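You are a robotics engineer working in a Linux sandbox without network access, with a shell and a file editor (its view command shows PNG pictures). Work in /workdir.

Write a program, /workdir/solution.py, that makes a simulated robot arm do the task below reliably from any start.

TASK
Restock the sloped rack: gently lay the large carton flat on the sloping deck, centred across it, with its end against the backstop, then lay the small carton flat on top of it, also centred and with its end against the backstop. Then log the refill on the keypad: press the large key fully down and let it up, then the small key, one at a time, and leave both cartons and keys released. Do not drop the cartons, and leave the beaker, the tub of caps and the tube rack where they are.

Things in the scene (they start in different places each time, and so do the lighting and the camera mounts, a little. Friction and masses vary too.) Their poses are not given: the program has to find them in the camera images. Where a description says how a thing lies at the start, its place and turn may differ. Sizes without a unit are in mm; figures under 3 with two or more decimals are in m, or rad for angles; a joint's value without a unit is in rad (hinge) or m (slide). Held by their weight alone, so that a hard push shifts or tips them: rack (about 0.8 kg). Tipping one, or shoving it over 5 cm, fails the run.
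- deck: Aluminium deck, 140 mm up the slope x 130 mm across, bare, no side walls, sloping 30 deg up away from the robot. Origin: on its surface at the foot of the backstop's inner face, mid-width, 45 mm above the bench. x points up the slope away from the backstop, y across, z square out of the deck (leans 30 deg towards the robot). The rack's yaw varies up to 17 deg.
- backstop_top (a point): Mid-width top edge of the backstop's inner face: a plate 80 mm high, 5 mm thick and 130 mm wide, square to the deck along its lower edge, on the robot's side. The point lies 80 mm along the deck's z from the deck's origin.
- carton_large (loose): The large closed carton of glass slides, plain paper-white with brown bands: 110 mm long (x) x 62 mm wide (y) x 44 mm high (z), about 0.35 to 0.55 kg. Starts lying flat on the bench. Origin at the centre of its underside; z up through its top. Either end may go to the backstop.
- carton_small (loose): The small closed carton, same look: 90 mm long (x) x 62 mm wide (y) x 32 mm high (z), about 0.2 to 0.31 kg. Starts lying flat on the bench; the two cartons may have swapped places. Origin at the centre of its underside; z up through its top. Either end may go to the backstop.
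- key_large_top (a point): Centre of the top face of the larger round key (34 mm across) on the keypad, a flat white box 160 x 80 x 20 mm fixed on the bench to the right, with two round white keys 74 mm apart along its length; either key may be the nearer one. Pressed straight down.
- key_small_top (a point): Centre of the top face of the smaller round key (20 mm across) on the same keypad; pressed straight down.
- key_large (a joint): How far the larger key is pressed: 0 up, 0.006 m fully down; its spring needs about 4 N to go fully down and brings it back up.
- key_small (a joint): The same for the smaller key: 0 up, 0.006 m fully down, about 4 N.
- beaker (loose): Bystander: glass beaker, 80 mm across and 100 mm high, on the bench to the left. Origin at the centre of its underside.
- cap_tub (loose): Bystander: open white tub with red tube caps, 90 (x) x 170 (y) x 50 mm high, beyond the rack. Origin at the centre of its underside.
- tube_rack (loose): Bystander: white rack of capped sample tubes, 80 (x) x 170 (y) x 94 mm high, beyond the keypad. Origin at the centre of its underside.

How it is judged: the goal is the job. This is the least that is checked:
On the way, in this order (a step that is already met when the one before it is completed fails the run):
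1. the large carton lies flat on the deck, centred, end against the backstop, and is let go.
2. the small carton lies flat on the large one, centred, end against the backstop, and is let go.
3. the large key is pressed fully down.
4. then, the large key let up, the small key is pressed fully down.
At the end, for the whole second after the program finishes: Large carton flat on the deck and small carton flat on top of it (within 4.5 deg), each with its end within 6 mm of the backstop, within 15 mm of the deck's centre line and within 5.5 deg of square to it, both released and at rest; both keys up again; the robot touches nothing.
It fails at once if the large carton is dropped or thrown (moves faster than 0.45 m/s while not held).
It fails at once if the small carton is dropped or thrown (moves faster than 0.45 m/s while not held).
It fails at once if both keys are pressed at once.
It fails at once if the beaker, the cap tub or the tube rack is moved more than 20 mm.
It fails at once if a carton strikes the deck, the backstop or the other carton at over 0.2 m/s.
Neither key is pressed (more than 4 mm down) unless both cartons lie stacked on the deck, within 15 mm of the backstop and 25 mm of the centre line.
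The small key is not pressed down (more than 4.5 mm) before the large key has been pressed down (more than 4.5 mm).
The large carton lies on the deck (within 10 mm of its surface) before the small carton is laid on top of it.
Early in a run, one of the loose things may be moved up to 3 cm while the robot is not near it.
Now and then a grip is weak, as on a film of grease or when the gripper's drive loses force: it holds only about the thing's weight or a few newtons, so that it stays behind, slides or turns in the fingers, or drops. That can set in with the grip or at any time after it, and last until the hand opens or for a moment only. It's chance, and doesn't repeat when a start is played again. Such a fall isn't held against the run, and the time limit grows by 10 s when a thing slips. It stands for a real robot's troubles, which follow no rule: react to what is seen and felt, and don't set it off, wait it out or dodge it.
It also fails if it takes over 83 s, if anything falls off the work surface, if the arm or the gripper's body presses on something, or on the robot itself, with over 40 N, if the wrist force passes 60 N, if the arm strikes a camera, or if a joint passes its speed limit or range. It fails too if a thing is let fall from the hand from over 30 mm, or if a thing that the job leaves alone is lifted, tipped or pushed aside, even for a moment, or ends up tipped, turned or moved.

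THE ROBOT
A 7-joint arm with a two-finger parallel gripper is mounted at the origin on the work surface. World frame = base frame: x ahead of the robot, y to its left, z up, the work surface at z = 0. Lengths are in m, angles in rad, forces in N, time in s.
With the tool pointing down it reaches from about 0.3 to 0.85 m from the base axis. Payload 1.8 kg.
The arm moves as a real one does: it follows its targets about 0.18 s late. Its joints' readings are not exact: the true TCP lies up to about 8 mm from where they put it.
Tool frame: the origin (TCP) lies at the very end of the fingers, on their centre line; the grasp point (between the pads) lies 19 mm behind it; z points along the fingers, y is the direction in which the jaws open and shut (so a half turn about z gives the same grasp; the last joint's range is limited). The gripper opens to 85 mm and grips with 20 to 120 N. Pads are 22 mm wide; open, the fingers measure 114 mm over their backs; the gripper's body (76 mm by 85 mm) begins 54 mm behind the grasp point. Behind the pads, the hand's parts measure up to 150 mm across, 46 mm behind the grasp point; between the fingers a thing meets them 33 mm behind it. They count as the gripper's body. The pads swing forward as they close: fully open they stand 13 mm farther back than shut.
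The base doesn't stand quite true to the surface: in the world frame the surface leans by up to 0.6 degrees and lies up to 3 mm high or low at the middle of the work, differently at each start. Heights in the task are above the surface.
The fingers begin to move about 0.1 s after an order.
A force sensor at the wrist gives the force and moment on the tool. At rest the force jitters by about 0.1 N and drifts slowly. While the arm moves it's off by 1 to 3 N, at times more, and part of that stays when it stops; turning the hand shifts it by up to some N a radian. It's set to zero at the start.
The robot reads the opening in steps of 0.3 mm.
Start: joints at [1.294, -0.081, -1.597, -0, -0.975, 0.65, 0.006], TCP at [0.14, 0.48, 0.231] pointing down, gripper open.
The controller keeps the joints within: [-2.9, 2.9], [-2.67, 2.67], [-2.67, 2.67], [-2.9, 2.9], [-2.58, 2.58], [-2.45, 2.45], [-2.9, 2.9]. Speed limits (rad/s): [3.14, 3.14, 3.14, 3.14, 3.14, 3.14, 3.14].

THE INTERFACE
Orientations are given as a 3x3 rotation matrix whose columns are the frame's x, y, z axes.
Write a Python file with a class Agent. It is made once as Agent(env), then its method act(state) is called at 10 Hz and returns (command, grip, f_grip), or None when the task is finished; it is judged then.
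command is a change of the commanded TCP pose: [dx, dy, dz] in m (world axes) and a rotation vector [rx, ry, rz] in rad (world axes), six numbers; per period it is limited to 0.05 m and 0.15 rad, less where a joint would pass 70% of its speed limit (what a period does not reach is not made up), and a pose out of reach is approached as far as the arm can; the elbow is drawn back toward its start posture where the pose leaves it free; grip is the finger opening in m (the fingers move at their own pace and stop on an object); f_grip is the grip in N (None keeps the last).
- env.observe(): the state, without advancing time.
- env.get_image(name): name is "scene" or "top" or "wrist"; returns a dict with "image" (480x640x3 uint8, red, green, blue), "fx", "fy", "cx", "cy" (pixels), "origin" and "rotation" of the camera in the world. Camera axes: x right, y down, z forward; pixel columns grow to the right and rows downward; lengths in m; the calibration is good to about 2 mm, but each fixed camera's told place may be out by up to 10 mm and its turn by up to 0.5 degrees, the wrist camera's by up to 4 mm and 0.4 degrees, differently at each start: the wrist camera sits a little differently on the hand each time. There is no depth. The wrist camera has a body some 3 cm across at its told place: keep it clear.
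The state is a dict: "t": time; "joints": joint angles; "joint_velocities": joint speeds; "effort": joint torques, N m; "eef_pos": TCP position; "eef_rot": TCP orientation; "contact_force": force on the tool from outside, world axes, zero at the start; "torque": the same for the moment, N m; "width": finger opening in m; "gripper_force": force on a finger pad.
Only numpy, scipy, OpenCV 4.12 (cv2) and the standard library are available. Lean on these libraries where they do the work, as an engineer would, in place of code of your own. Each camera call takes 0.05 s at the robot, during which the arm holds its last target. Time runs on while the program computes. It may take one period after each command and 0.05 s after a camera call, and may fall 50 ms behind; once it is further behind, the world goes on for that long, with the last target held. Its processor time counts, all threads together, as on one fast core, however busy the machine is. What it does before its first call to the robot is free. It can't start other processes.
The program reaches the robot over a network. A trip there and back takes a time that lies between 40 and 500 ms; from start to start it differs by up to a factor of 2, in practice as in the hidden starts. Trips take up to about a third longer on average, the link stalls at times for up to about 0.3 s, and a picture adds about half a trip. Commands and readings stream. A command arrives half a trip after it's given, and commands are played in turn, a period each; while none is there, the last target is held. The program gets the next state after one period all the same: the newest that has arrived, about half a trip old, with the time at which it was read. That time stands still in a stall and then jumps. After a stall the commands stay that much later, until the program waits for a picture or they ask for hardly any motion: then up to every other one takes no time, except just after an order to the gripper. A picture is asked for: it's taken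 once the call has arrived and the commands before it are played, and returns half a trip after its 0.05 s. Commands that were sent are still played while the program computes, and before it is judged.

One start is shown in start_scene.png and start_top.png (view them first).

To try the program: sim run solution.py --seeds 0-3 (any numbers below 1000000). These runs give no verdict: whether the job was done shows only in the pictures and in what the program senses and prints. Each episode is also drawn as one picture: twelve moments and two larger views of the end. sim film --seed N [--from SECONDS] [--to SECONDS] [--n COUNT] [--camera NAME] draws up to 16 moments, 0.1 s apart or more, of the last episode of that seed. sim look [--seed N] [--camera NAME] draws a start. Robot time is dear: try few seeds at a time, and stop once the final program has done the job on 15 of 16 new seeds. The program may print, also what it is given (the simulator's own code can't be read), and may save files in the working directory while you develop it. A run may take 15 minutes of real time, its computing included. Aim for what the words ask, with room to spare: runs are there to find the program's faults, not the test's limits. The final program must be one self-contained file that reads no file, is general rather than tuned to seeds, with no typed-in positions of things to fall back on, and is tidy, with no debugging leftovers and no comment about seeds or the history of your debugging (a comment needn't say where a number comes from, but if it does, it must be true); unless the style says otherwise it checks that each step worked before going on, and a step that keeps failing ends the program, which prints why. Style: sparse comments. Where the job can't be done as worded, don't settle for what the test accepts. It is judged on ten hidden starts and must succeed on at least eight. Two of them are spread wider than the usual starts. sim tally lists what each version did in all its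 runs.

View /workdir/start_scene.png

View /workdir/start_top.png

```bash
cd /workdir; ls -la; sim --help; sim run --help; sim look --help; sim film --help; nproc; python3 --version
```

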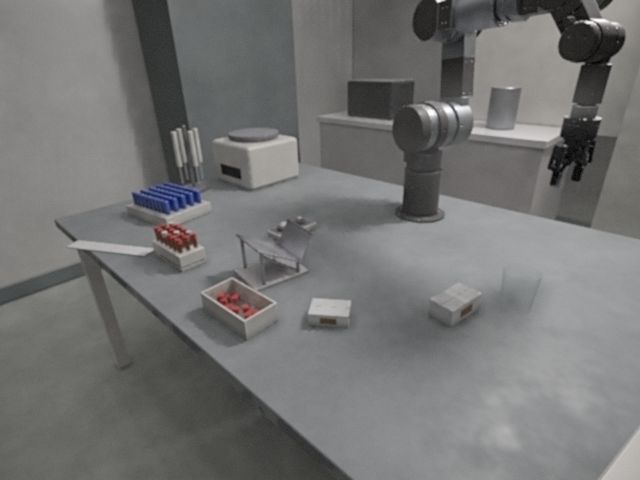

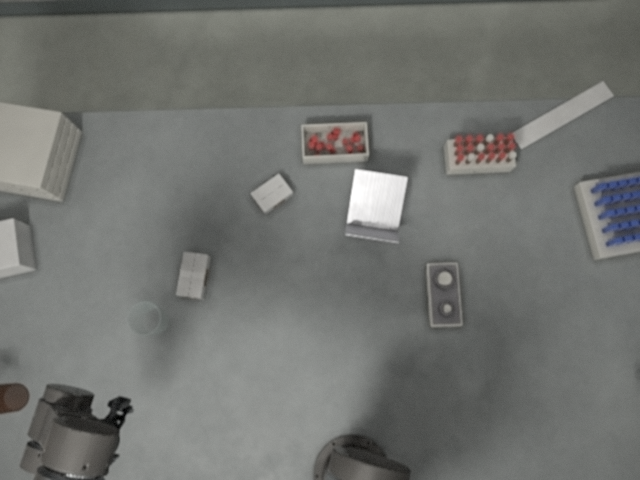

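```text
total 708
drwxr-xr-x  3 agent agent   4096 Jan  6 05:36 .
drwxr-xr-x 23 root  root    4096 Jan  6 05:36 ..
drwxr-xr-x  2 agent agent   4096 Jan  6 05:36 pics
-rw-r--r--  1 agent agent 361203 Jan  1  1970 start_scene.png
-rw-r--r--  1 agent agent 344490 Jan  1  1970 start_top.png
usage: sim [-h] {run,look,film,tally} ...

positional arguments:
  {run,look,film,tally}

options:
  -h, --help            show this help message and exit
usage: sim run [-h] [--seeds SEEDS] [--film] program

positional arguments:
  program

options:
  -h, --help     show this help message and exit
  --seeds SEEDS
  --film
usage: sim look [-h] [--seed SEED] [--camera CAMERA]

options:
  -h, --help       show this help message and exit
  --seed SEED
  --camera CAMERA
usage: sim film [-h] [--seed SEED] [--from START] [--to STOP] [--n N]
                [--camera CAMERA]

options:
  -h, --help       show this help message and exit
  --seed SEED
  --from START
  --to STOP
  --n N
  --camera CAMERA
4
Python 3.13.15
```

```bash
cd /workdir; for s in 1 2 3 4 5 6; do sim look --seed $s --camera top; done; sim look --seed 1 --camera wrist; ls pics; sim tally; python3 -c "import cv2,scipy,numpy;print(cv2.__version__,scipy.__version__,numpy.__version__)"; pip list 2>/dev/null
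```

```text
picture: /workdir/pics/look_1.png
picture: /workdir/pics/look_2.png
picture: /workdir/pics/look_3.png
picture: /workdir/pics/look_4.png
picture: /workdir/pics/look_5.png
picture: /workdir/pics/look_6.png
picture: /workdir/pics/look_7.png
look_1.png
look_2.png
look_3.png
look_4.png
look_5.png
look_6.png
look_7.png
no runs yet
4.12.0 1.16.1 2.3.5
```

```bash
cd /workdir; python3 -c "
import cv2,numpy as np
I=[cv2.imread(f'pics/look_{i}.png') for i in range(1,8)]
print([i.shape for i in I])
cv2.imwrite('m.png',np.vstack([np.hstack(I[0:3]),np.hstack(I[3:6])]))"
```

View /workdir/m.png

View /workdir/pics/look_7.png

```text
[(480, 640, 3), (480, 640, 3), (480, 640, 3), (480, 640, 3), (480, 640, 3), (480, 640, 3), (480, 640, 3)]
```

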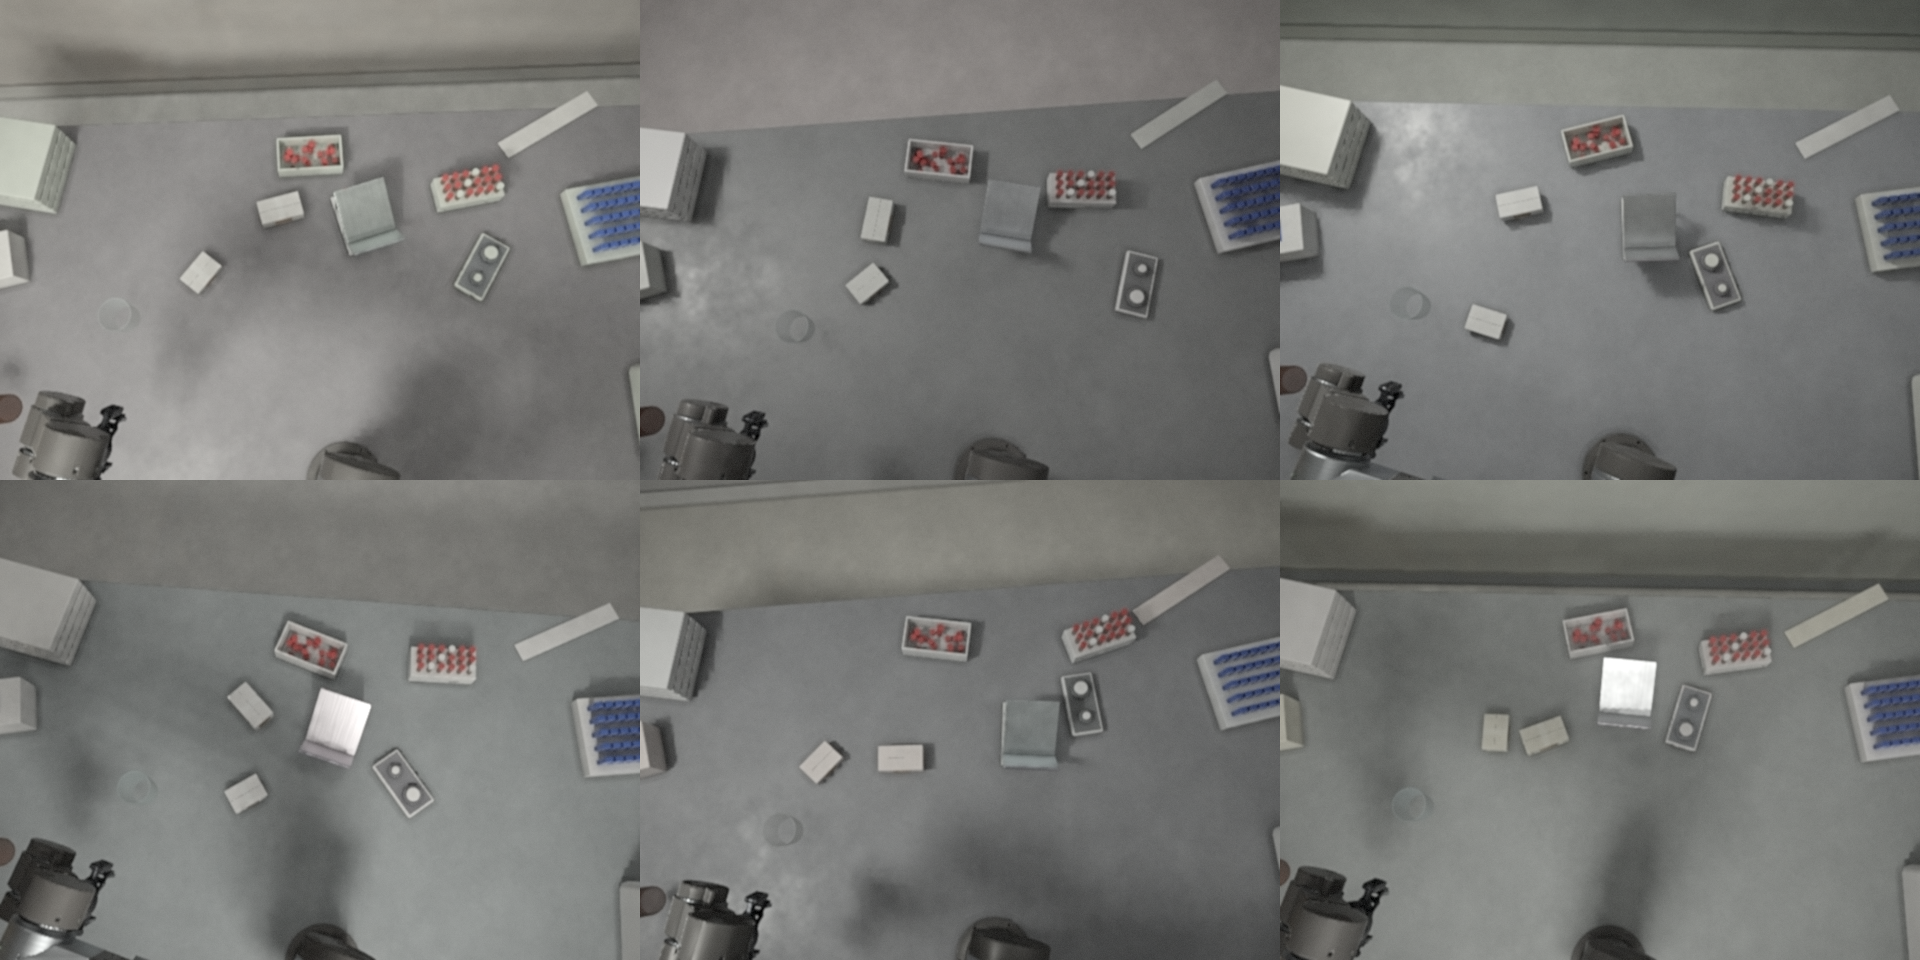

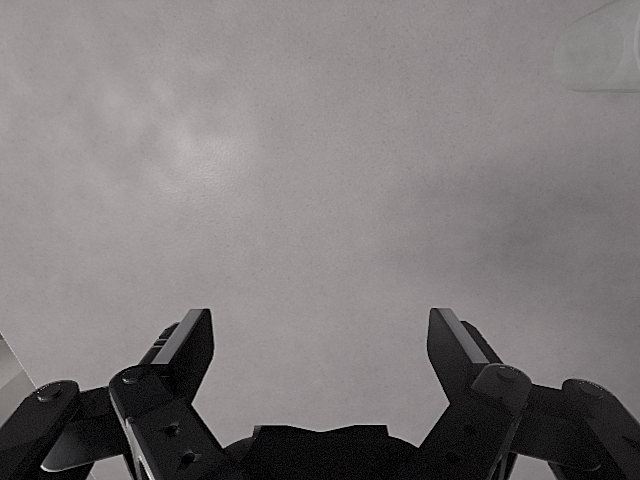

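```bash
cd /workdir; mkdir -p data; cat > ex1.py <<'E'
import numpy as np, pickle, time
class Agent:
    def __init__(s,env): s.env=env; s.g=s.run()
    def act(s,st):
        s.st=st
        return next(s.g,None)
    def run(s):
        np.set_printoptions(precision=4,suppress=True)
        print(s.st)
        out={}
        for n in ['top','scene','wrist']:
            im=s.env.get_image(n); out[n]=im
            print(n,{k:v for k,v in im.items() if k!='image'}, s.env.observe()['t'])
        R=np.array(s.st['eef_rot']);p=np.array(s.st['eef_pos'])
        print(R.T@(im['origin']-p),R.T@im['rotation'])
        pickle.dump(out,open('data/first.pkl','wb'))
        for i in range(5):
            yield np.zeros(6),0.085,None
            print(s.st['t'])
E
sim run ex1.py --seeds 1; ls data
```

```text
seed 1: ran (2.16 s)
  peaks (forces smoothed over 0.04 s; joint_speed as a share of its limit): {'wrist_N': 0.88, 'joint_speed': 0.01}
  printed:
    {'t': 0.0, 'joints': array([ 1.2942, -0.0759, -1.609 ,  0.0013, -0.9773,  0.6505,  0.0062]), 'joint_velocities': array([-0.0037,  0.0197, -0.0285,  0.0079, -0.0089,  0.0104,  0.0015]), 'effort': array([ -0.2998, -33.161 ,  37.0133,  -1.7744,   2.2448,  -0.0005,
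             0.0111]), 'eef_pos': array([0.1372, 0.4742, 0.2222]), 'eef_rot': array([[ 0.2789,  0.9603, -0.0066],
           [ 0.9601, -0.2789, -0.0183],
           [-0.0194, -0.0012, -0.9998]]), 'contact_force': array([0., 0., 0.]), 'torque': array([ 0.0048, -0.0111,  0.0033]), 'gripper_force': 0.0, 'width': 0.08549999999999999}
    top {'fx': 581.451891210541, 'fy': 581.451891210541, 'cx': 319.5749359676708, 'cy': 241.88245063841444, 'origin': array([0.2599, 0.0488, 1.4868]), 'rotation': array([[-0.0358, -0.9766,  0.2123],
           [-0.9993,  0.0375,  0.0036],
           [-0.0114, -0.212 , -0.9772]])} 0.0917
    scene {'fx': 382.8952391559109, 'fy': 382.8952391559109, 'cx': 324.9252037822142, 'cy': 240.15079350648875, 'origin': array([1.1918, 0.6599, 0.5003]), 'rotation': array([[-0.6953,  0.3061, -0.6502],
           [ 0.7185,  0.3131, -0.621 ],
           [ 0.0134, -0.899 , -0.4377]])} 0.2083
    wrist {'fx': 367.20040960551796, 'fy': 367.20040960551796, 'cx': 320.22872122771184, 'cy': 238.3947753218646, 'origin': array([0.1565, 0.5498, 0.3612]), 'rotation': array([[ 0.9601, -0.2645, -0.0908],
           [-0.2797, -0.9111, -0.3029],
           [-0.0026,  0.3162, -0.9487]])} 0.3167
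    [ 0.0753 -0.0027 -0.1405] [[-0.0007 -0.9547 -0.2977]
     [ 1.     -0.0003 -0.0016]
     [ 0.0014 -0.2977  0.9547]]
    0.4167
    0.5167
    0.6167
    0.7167
    0.8167
seed 1 drawn, picture: /workdir/pics/film_1_1.png
1 run
first.pkl
```

```bash
cd /workdir; cat > ex2.py <<'E'
import numpy as np, pickle, time, os
from scipy.spatial.transform import Rotation as Rot
def down(yaw,tilt=0):
    return Rot.from_euler('z',yaw).as_matrix()@Rot.from_euler('y',-tilt).as_matrix()@np.diag([1.,-1,-1])
class Agent:
    def __init__(s,env): s.env=env; s.g=s.run(); s.log=[]; s.grip=.085
    def act(s,st):
        s.st=st
        r=next(s.g,None); s.log.append((st,r)); return r
    def move(s,p,R):
        d=np.array(p)-s.p; r=Rot.from_matrix(R@s.R.T).as_rotvec()
        n=int(max(np.linalg.norm(d)/.025,np.linalg.norm(r)/.08,4))+1
        u=np.linspace(0,1,n+1); w=np.diff(u*u*(3-2*u))
        for k in w: yield np.r_[d*k,r*k],s.grip,None
        s.p=np.array(p);s.R=R
        for i in range(5): yield np.zeros(6),s.grip,None
        print(s.st['t'],s.st['eef_pos']-s.p,Rot.from_matrix(s.st['eef_rot']@R.T).as_rotvec(),s.st['joints'],s.st['contact_force'])
    def run(s):
        np.set_printoptions(precision=4,suppress=True,linewidth=200)
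        out={}
        for n in ['top','scene']: out[n]=s.env.get_image(n)
        s.R=np.array(s.st['eef_rot']);s.p=np.array(s.st['eef_pos'])
        out['w']=[]
        for p,R in [((.5,.28,.2),down(.5,.1)),((.56,-.02,.25),down(0,.52)),((.5,-.2,.2),down(-.2,.1))]:
            yield from s.move(p,R)
            im=s.env.get_image('wrist'); im['st']=s.env.observe(); out['w'].append(im)
        out['log']=s.log
        pickle.dump(out,open('data/s_%d.pkl'%int(abs(out['top']['origin'][0])*1e6),'wb'))
E
sim run ex2.py --seeds 1-4; ls -tr data
```

```text
seed 1: ran (7.17 s)
  peaks (forces smoothed over 0.04 s; joint_speed as a share of its limit): {'wrist_N': 1.24, 'joint_speed': 0.22}
  printed:
    2.4083 [0.0017 0.0062 0.0091] [ 0.0079 -0.0175  0.001 ] [ 0.5272  0.0221 -1.5588 -0.0046 -0.867   0.5746  0.0264] [-1.8359 -0.1986 -0.5886]
    4.325 [0.0021 0.0065 0.0091] [-0.001  -0.0182  0.0001] [-0.03   -0.4634 -1.9695  0.0163 -0.8674  0.2302 -0.0338] [-3.3206  0.3412 -1.401 ]
    5.7417 [0.0033 0.0069 0.0096] [-0.0049 -0.0225  0.0007] [-0.3779 -0.0901 -1.6611  0.0216 -0.9066  0.5429 -0.18  ] [-3.444   0.68   -0.2909]
seed 2: ran (7.26 s)
  peaks (forces smoothed over 0.04 s; joint_speed as a share of its limit): {'wrist_N': 1.21, 'joint_speed': 0.23}
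  printed:
    2.4333 [0.0003 0.0016 0.0033] [ 0.0024 -0.0077  0.0013] [ 0.5208  0.0266 -1.5644 -0.0037 -0.8681  0.5747  0.0197] [-0.9091 -0.5656  0.1146]
    4.3667 [0.0007 0.0019 0.0031] [-0.0011 -0.0068  0.0002] [-0.0432 -0.4542 -1.9701  0.0234 -0.8668  0.2327 -0.0487] [-0.8097 -0.704   0.1454]
    5.8 [0.002  0.0023 0.0037] [-0.0028 -0.0115  0.0008] [-0.3858 -0.0745 -1.6574  0.0204 -0.9029  0.5459 -0.188 ] [-0.9595 -0.7298  0.2959]
seed 3: ran (7.29 s)
  peaks (forces smoothed over 0.04 s; joint_speed as a share of its limit): {'wrist_N': 1.2, 'joint_speed': 0.23}
  printed:
    2.4417 [0.0003 0.0016 0.0033] [ 0.0025 -0.0076  0.0014] [ 0.5208  0.0265 -1.5644 -0.0036 -0.8681  0.5747  0.0197] [-0.3547 -0.9538 -0.4614]
    4.3833 [0.0007 0.0019 0.0031] [-0.0012 -0.0067  0.0003] [-0.0432 -0.4544 -1.9703  0.0234 -0.8668  0.2327 -0.0488] [-0.3875 -1.0202 -0.0325]
    5.825 [0.0019 0.0023 0.0037] [-0.0027 -0.0116  0.0009] [-0.3859 -0.0748 -1.6576  0.0206 -0.9029  0.5458 -0.1882] [ 0.4266 -0.8445 -0.2557]
seed 4: ran (7.22 s)
  peaks (forces smoothed over 0.04 s; joint_speed as a share of its limit): {'wrist_N': 1.25, 'joint_speed': 0.22}
  printed:
    2.4083 [0.0017 0.0062 0.0092] [ 0.0079 -0.0175  0.0011] [ 0.5272  0.0221 -1.5588 -0.0046 -0.867   0.5746  0.0264] [-0.5828  1.5935 -0.1991]
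    4.325 [0.0021 0.0065 0.0091] [-0.0011 -0.0183  0.0001] [-0.03   -0.4634 -1.9694  0.0163 -0.8675  0.2301 -0.0338] [ 0.1945  1.714  -0.7767]
    5.7833 [0.0033 0.0069 0.0096] [-0.005  -0.0225  0.0008] [-0.3779 -0.0901 -1.661   0.0216 -0.9066  0.5429 -0.18  ] [ 0.4076  2.5094 -0.5143]
seed 1 drawn, picture: /workdir/pics/film_5_1.png
seed 2 drawn, picture: /workdir/pics/film_5_2.png
seed 3 drawn, picture: /workdir/pics/film_5_3.png
seed 4 drawn, picture: /workdir/pics/film_5_4.png
4 run
first.pkl
s_259858.pkl
s_260246.pkl
s_258175.pkl
s_259861.pkl
```

```bash
cd /workdir; cat > v.py <<'E'
import pickle,glob,cv2,numpy as np
np.set_printoptions(precision=4,suppress=True,linewidth=200)
D=[pickle.load(open(f,'rb')) for f in sorted(glob.glob('data/s_*.pkl'))]
cv2.imwrite('m.png',np.vstack([np.hstack([w['image'][...,::-1] for w in d['w']]) for d in D]))
cv2.imwrite('m2.png',np.vstack([np.hstack([cv2.resize(d['scene']['image'][170:370,130:530,::-1],None,fx=2.4,fy=2.4,interpolation=cv2.INTER_CUBIC) for d in D[i:i+2]]) for i in (0,2)]))
p=np.zeros(3)
for st,r in D[0]['log']:
    print(round(st['t'],3),st['eef_pos'],st['eef_pos']-p,st['contact_force'],st['torque'])
    if r: p=p+r[0][:3]
for d in D:
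  for w in d['w']:
    R=w['st']['eef_rot'];print(R.T@(w['origin']-w['st']['eef_pos']),(R.T@w['rotation']).ravel(),w['fx'],w['cx'],w['cy'])
E
python3 v.py
```

View /workdir/m.png

View /workdir/m2.png

```text
0.0 [0.1372 0.4742 0.2222] [0.1372 0.4742 0.2222] [0. 0. 0.] [ 0.0127 -0.0092  0.0137]
0.308 [0.1372 0.4743 0.2223] [0.1336 0.4762 0.2225] [ 0.4732 -0.2399  0.0932] [ 0.0152 -0.0155 -0.0092]
0.408 [0.1372 0.4739 0.2218] [0.1233 0.4813 0.2227] [-0.4112  0.4974 -0.294 ] [0.0191 0.0224 0.0026]
0.508 [0.1417 0.4734 0.224 ] [0.1118 0.4894 0.2259] [-0.2033  0.3962 -0.5171] [-0.007   0.0439  0.0106]
0.608 [0.1529 0.4729 0.2291] [0.1021 0.5001 0.2322] [0.0412 0.5115 0.6647] [0.0482 0.0377 0.0036]
0.708 [0.1694 0.4659 0.2299] [0.0937 0.5065 0.2345] [-0.7021  0.9706 -0.4514] [ 0.0259  0.03   -0.0042]
0.808 [0.1891 0.4551 0.2285] [0.0855 0.5106 0.2349] [0.0694 0.3145 0.945 ] [0.0051 0.0414 0.0111]
0.908 [0.2133 0.4426 0.2272] [0.0794 0.5142 0.2354] [ 0.3928  1.5881 -0.426 ] [-0.0041  0.0374  0.0064]
1.008 [0.2402 0.4278 0.2256] [0.0748 0.5164 0.2357] [-0.2316  0.8921 -0.8122] [0.0011 0.0389 0.0073]
1.108 [0.2688 0.4108 0.2235] [0.0714 0.5165 0.2356] [0.4434 0.9035 0.2054] [-0.0137  0.0409 -0.0021]
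1.208 [0.2992 0.3939 0.2219] [0.0703 0.5164 0.2359] [-0.4209  0.4835 -1.1598] [0.0081 0.0464 0.0044]
1.308 [0.331  0.3776 0.2218] [0.0719 0.5163 0.2376] [0.5373 2.256  0.5376] [0.0254 0.0101 0.0113]
1.408 [0.3595 0.3581 0.2157] [0.0724 0.5118 0.2333] [ 0.6176  0.2681 -1.7334] [-0.0377  0.0724 -0.0002]
1.508 [0.3898 0.3421 0.214 ] [0.0778 0.5091 0.2331] [ 0.4451  0.868  -1.949 ] [0.0056 0.0387 0.0069]
1.608 [0.4178 0.3267 0.2123] [0.0849 0.5049 0.2327] [-0.1541 -0.218  -0.2481] [-0.0232  0.0503 -0.0139]
1.708 [0.4428 0.3127 0.2105] [0.0939 0.4994 0.2318] [-0.2567  0.6812 -0.6459] [-0.0207  0.0478 -0.0132]
1.808 [0.4642 0.3008 0.209 ] [0.1051 0.4931 0.231 ] [ 0.8265  1.2591 -0.586 ] [-0.0215  0.0709 -0.0113]
1.908 [0.481  0.2919 0.2078] [0.1182 0.4861 0.23  ] [ 0.5587  0.6953 -0.8487] [-0.0367  0.0803  0.0061]
2.008 [0.4928 0.2878 0.2078] [0.13   0.4821 0.23  ] [ 0.5432  0.7165 -0.0595] [-0.0334  0.0411  0.0042]
2.108 [0.4985 0.2861 0.2083] [0.1357 0.4803 0.2306] [-0.1269  1.0786 -0.1017] [-0.0335  0.0607  0.0127]
2.208 [0.5004 0.286  0.2087] [0.1377 0.4802 0.231 ] [-0.4574  1.4547 -0.0026] [-0.0118  0.083  -0.0094]
2.308 [0.5013 0.2861 0.2091] [0.1385 0.4803 0.2313] [-0.5455  1.7496 -0.2097] [-0.0035  0.1052 -0.0005]
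2.408 [0.5017 0.2862 0.2092] [0.1389 0.4804 0.2314] [-0.5828  1.5935 -0.1991] [ 0.0112  0.1117 -0.0074]
2.625 [0.5021 0.286  0.2091] [0.1383 0.4853 0.2304] [-0.5723  1.6164 -0.2766] [-0.0016  0.0951  0.0048]
2.725 [0.5026 0.2851 0.2091] [0.136  0.4984 0.2281] [-0.7474  2.123  -0.2756] [ 0.0361  0.1121 -0.0044]
2.825 [0.5049 0.2806 0.2105] [0.134  0.5153 0.226 ] [-0.0419  2.123   0.0657] [0.032  0.1024 0.0064]
2.925 [0.5086 0.2685 0.2136] [0.1323 0.5304 0.2245] [0.1683 3.144  0.3698] [0.0385 0.1108 0.0034]
3.025 [0.5128 0.2482 0.2176] [0.1303 0.5414 0.2234] [-0.6885  1.9986 -0.7052] [ 0.0271  0.1691 -0.0064]
3.125 [0.5183 0.2225 0.2226] [0.129  0.5494 0.2227] [-0.1475  3.0729  0.0565] [0.0051 0.1782 0.0046]
3.225 [0.5245 0.1926 0.2283] [0.1283 0.554  0.2226] [ 1.0871  2.3565 -0.9352] [0.0015 0.1916 0.0109]
3.325 [0.5312 0.1599 0.2343] [0.1282 0.5551 0.223 ] [1.1604 1.0712 0.1305] [0.0012 0.2248 0.0099]
3.425 [0.538  0.1259 0.2402] [0.1288 0.5524 0.2237] [ 2.1974  1.0276 -1.2873] [0.0087 0.267  0.002 ]
3.525 [0.5444 0.0908 0.2458] [0.1297 0.5445 0.2248] [-0.6332  1.3608 -0.5669] [-0.0196  0.2894 -0.0097]
3.625 [0.5488 0.0594 0.2502] [0.1298 0.5345 0.2256] [-0.1672  2.6666 -0.8169] [ 0.0261  0.3297 -0.0006]
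3.725 [0.5529 0.0322 0.254 ] [0.1311 0.5213 0.227 ] [0.8568 1.262  0.5844] [0.0183 0.3572 0.0067]
3.825 [0.5569 0.0104 0.2576] [0.1341 0.5046 0.2299] [ 0.1552  1.1715 -0.4182] [ 0.0351  0.3703 -0.0038]
3.925 [ 0.5593 -0.0043  0.2598] [0.1365 0.4899 0.232 ] [-0.2054  1.4106 -1.2406] [ 0.015   0.418  -0.0253]
3.967 [ 0.5602 -0.008   0.2604] [0.1374 0.4862 0.2326] [-0.1756  0.7775 -1.1421] [ 0.0191  0.3972 -0.017 ]
3.967 [ 0.5602 -0.008   0.2604] [0.1374 0.4862 0.2326] [-0.1756  0.7775 -1.1421] [ 0.0191  0.3972 -0.017 ]
4.225 [ 0.5619 -0.0134  0.2592] [0.1391 0.4808 0.2314] [ 0.3376  1.8557 -0.7577] [0.0572 0.4044 0.0037]
4.325 [ 0.5621 -0.0135  0.2591] [0.1393 0.4807 0.2313] [ 0.1945  1.714  -0.7767] [0.0482 0.3932 0.0203]
4.583 [ 0.5622 -0.0138  0.259 ] [0.142  0.4881 0.2334] [-0.1189  2.0478 -0.9421] [0.07   0.4185 0.0244]
4.683 [ 0.5621 -0.016   0.2589] [0.1487 0.5064 0.239 ] [ 0.69    2.2006 -1.2239] [0.0903 0.3841 0.0299]
4.783 [ 0.5589 -0.025   0.2557] [0.1551 0.5262 0.2437] [0.4081 2.2114 0.1285] [0.1049 0.3674 0.0495]
4.883 [ 0.5536 -0.0439  0.251 ] [0.1608 0.5403 0.2482] [ 0.4831  3.3478 -0.0476] [0.1213 0.3409 0.0206]
4.983 [ 0.5456 -0.0704  0.2436] [0.1638 0.5469 0.25  ] [-0.3278  2.9021 -0.5709] [0.1074 0.3122 0.0349]
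5.083 [ 0.5361 -0.1014  0.2349] [0.1639 0.5447 0.2493] [ 0.6705  4.6296 -0.5744] [0.1056 0.2601 0.0216]
5.183 [ 0.5265 -0.1312  0.2258] [0.1612 0.5353 0.2459] [ 0.4905  2.1718 -0.7201] [ 0.072   0.1895 -0.0024]
5.283 [ 0.5176 -0.1582  0.2173] [0.1548 0.516  0.2396] [ 0.1957  2.1121 -0.3846] [ 0.0285  0.1699 -0.013 ]
5.383 [ 0.5106 -0.1782  0.2109] [0.1478 0.496  0.2331] [-0.5004  1.4866 -0.8453] [ 0.025   0.139  -0.0195]
5.483 [ 0.5062 -0.1883  0.2076] [0.1434 0.4859 0.2298] [ 0.7797  1.146  -1.1607] [ 0.0159  0.1032 -0.0154]
5.583 [ 0.5041 -0.1916  0.2082] [0.1413 0.4826 0.2304] [ 0.6957  2.5882 -0.2461] [ 0.0844  0.0793 -0.0116]
5.683 [ 0.5038 -0.1928  0.2095] [0.141  0.4814 0.2317] [ 0.4575  2.511  -0.3494] [ 0.0827  0.0848 -0.0223]
[ 0.0755 -0.0028 -0.1414] [-0.0004 -0.9552 -0.296   1.     -0.     -0.0013  0.0012 -0.296   0.9552] 367.20040960551796 320.22872122771184 238.3947753218646
[ 0.0756 -0.0028 -0.1415] [-0.0006 -0.9552 -0.296   1.     -0.0002 -0.0014  0.0013 -0.296   0.9552] 367.20040960551796 320.22872122771184 238.3947753218646
[ 0.0757 -0.0028 -0.1416] [-0.0007 -0.9555 -0.295   1.     -0.0002 -0.0016  0.0015 -0.295   0.9555] 367.20040960551796 320.22872122771184 238.3947753218646
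[ 0.0755 -0.0028 -0.1414] [-0.0004 -0.9552 -0.296   1.     -0.     -0.0013  0.0012 -0.296   0.9552] 367.20040960551796 320.22872122771184 238.3947753218646
[ 0.0757 -0.0027 -0.1415] [-0.0006 -0.9552 -0.296   1.     -0.0002 -0.0014  0.0013 -0.296   0.9552] 367.20040960551796 320.22872122771184 238.3947753218646
[ 0.0757 -0.0029 -0.1416] [-0.0006 -0.9555 -0.2951  1.     -0.0001 -0.0016  0.0015 -0.2951  0.9555] 367.20040960551796 320.22872122771184 238.3947753218646
[ 0.0755 -0.0028 -0.1414] [-0.0004 -0.9552 -0.296   1.     -0.     -0.0013  0.0013 -0.296   0.9552] 367.20040960551796 320.22872122771184 238.3947753218646
[ 0.0756 -0.0028 -0.1415] [-0.0006 -0.9552 -0.2961  1.     -0.0002 -0.0014  0.0013 -0.2961  0.9552] 367.20040960551796 320.22872122771184 238.3947753218646
[ 0.0757 -0.0029 -0.1416] [-0.0006 -0.9555 -0.2951  1.     -0.0002 -0.0016  0.0015 -0.2951  0.9555] 367.20040960551796 320.22872122771184 238.3947753218646
[ 0.0755 -0.0028 -0.1414] [-0.0004 -0.9552 -0.296   1.      0.     -0.0013  0.0013 -0.296   0.9552] 367.20040960551796 320.22872122771184 238.3947753218646
[ 0.0756 -0.0028 -0.1415] [-0.0006 -0.9552 -0.2961  1.     -0.0002 -0.0014  0.0013 -0.2961  0.9552] 367.20040960551796 320.22872122771184 238.3947753218646
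[ 0.0757 -0.0029 -0.1416] [-0.0006 -0.9555 -0.295   1.     -0.0001 -0.0016  0.0015 -0.295   0.9555] 367.20040960551796 320.22872122771184 238.3947753218646
```

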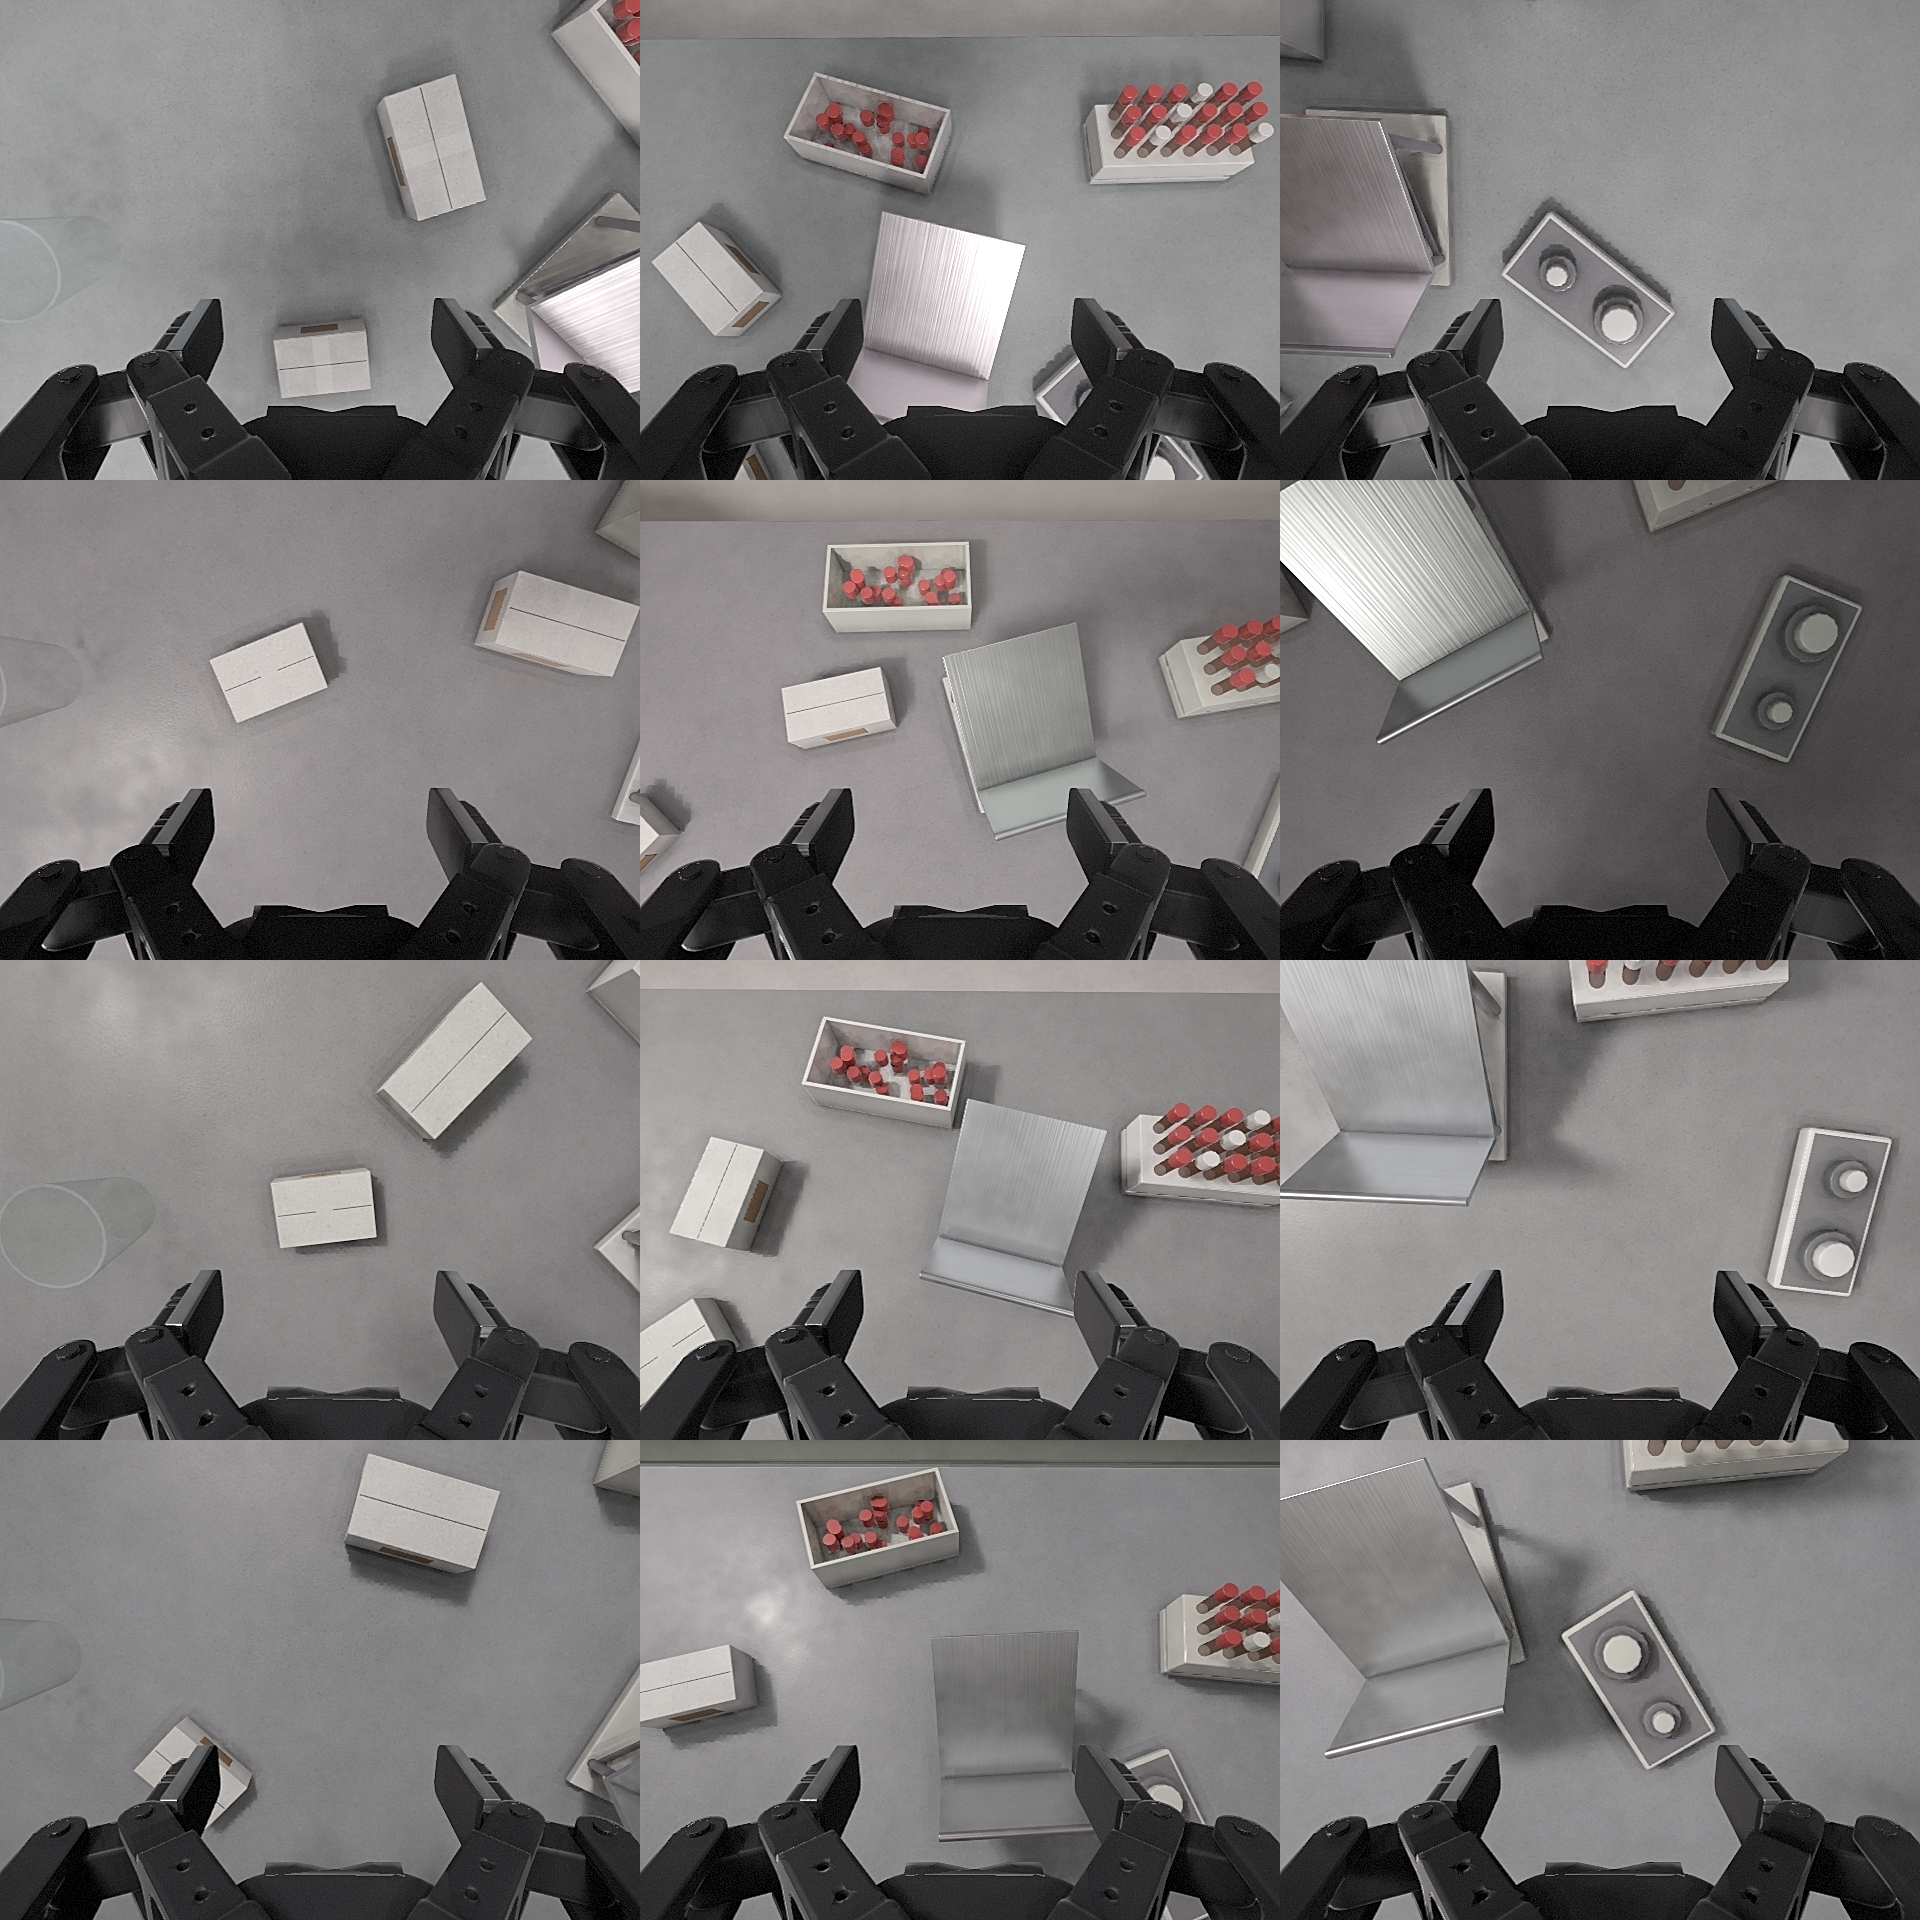

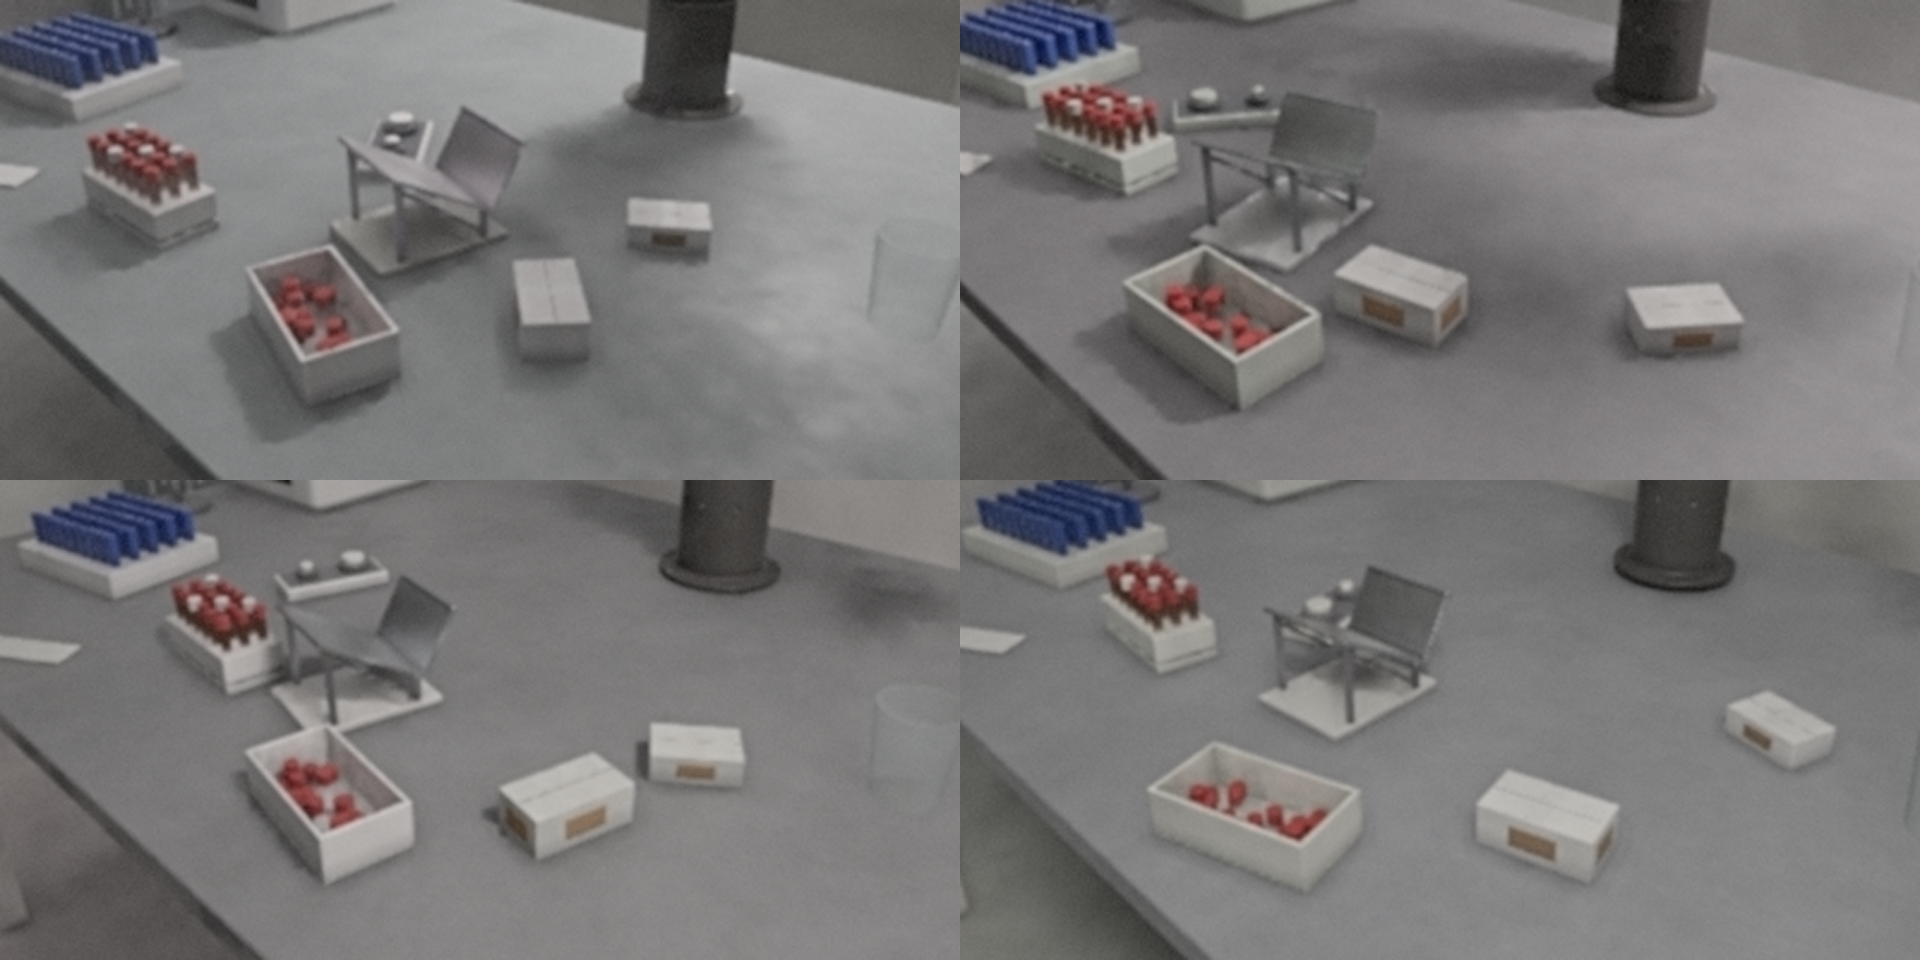

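```bash
cd /workdir; mkdir -p tops; time (for s in $(seq 7 42); do f=$(sim look --seed $s --camera top | awk '{print $2}'); cp $f tops/$s.png; done); for s in 1 2 3 4 5 6; do cp pics/look_$s.png tops/$s.png; done; cp start_top.png tops/0.png; python3 -c "
import cv2,numpy as np
I=[cv2.imread(f'tops/{i}.png')[100:400,70:550] for i in range(7,43)]
cv2.imwrite('m.png',np.vstack([np.hstack(I[i:i+4]) for i in range(0,24,4)]))"
```

View /workdir/m.png

```text

real	1m0.832s
user	0m1.142s
sys	0m0.352s
```

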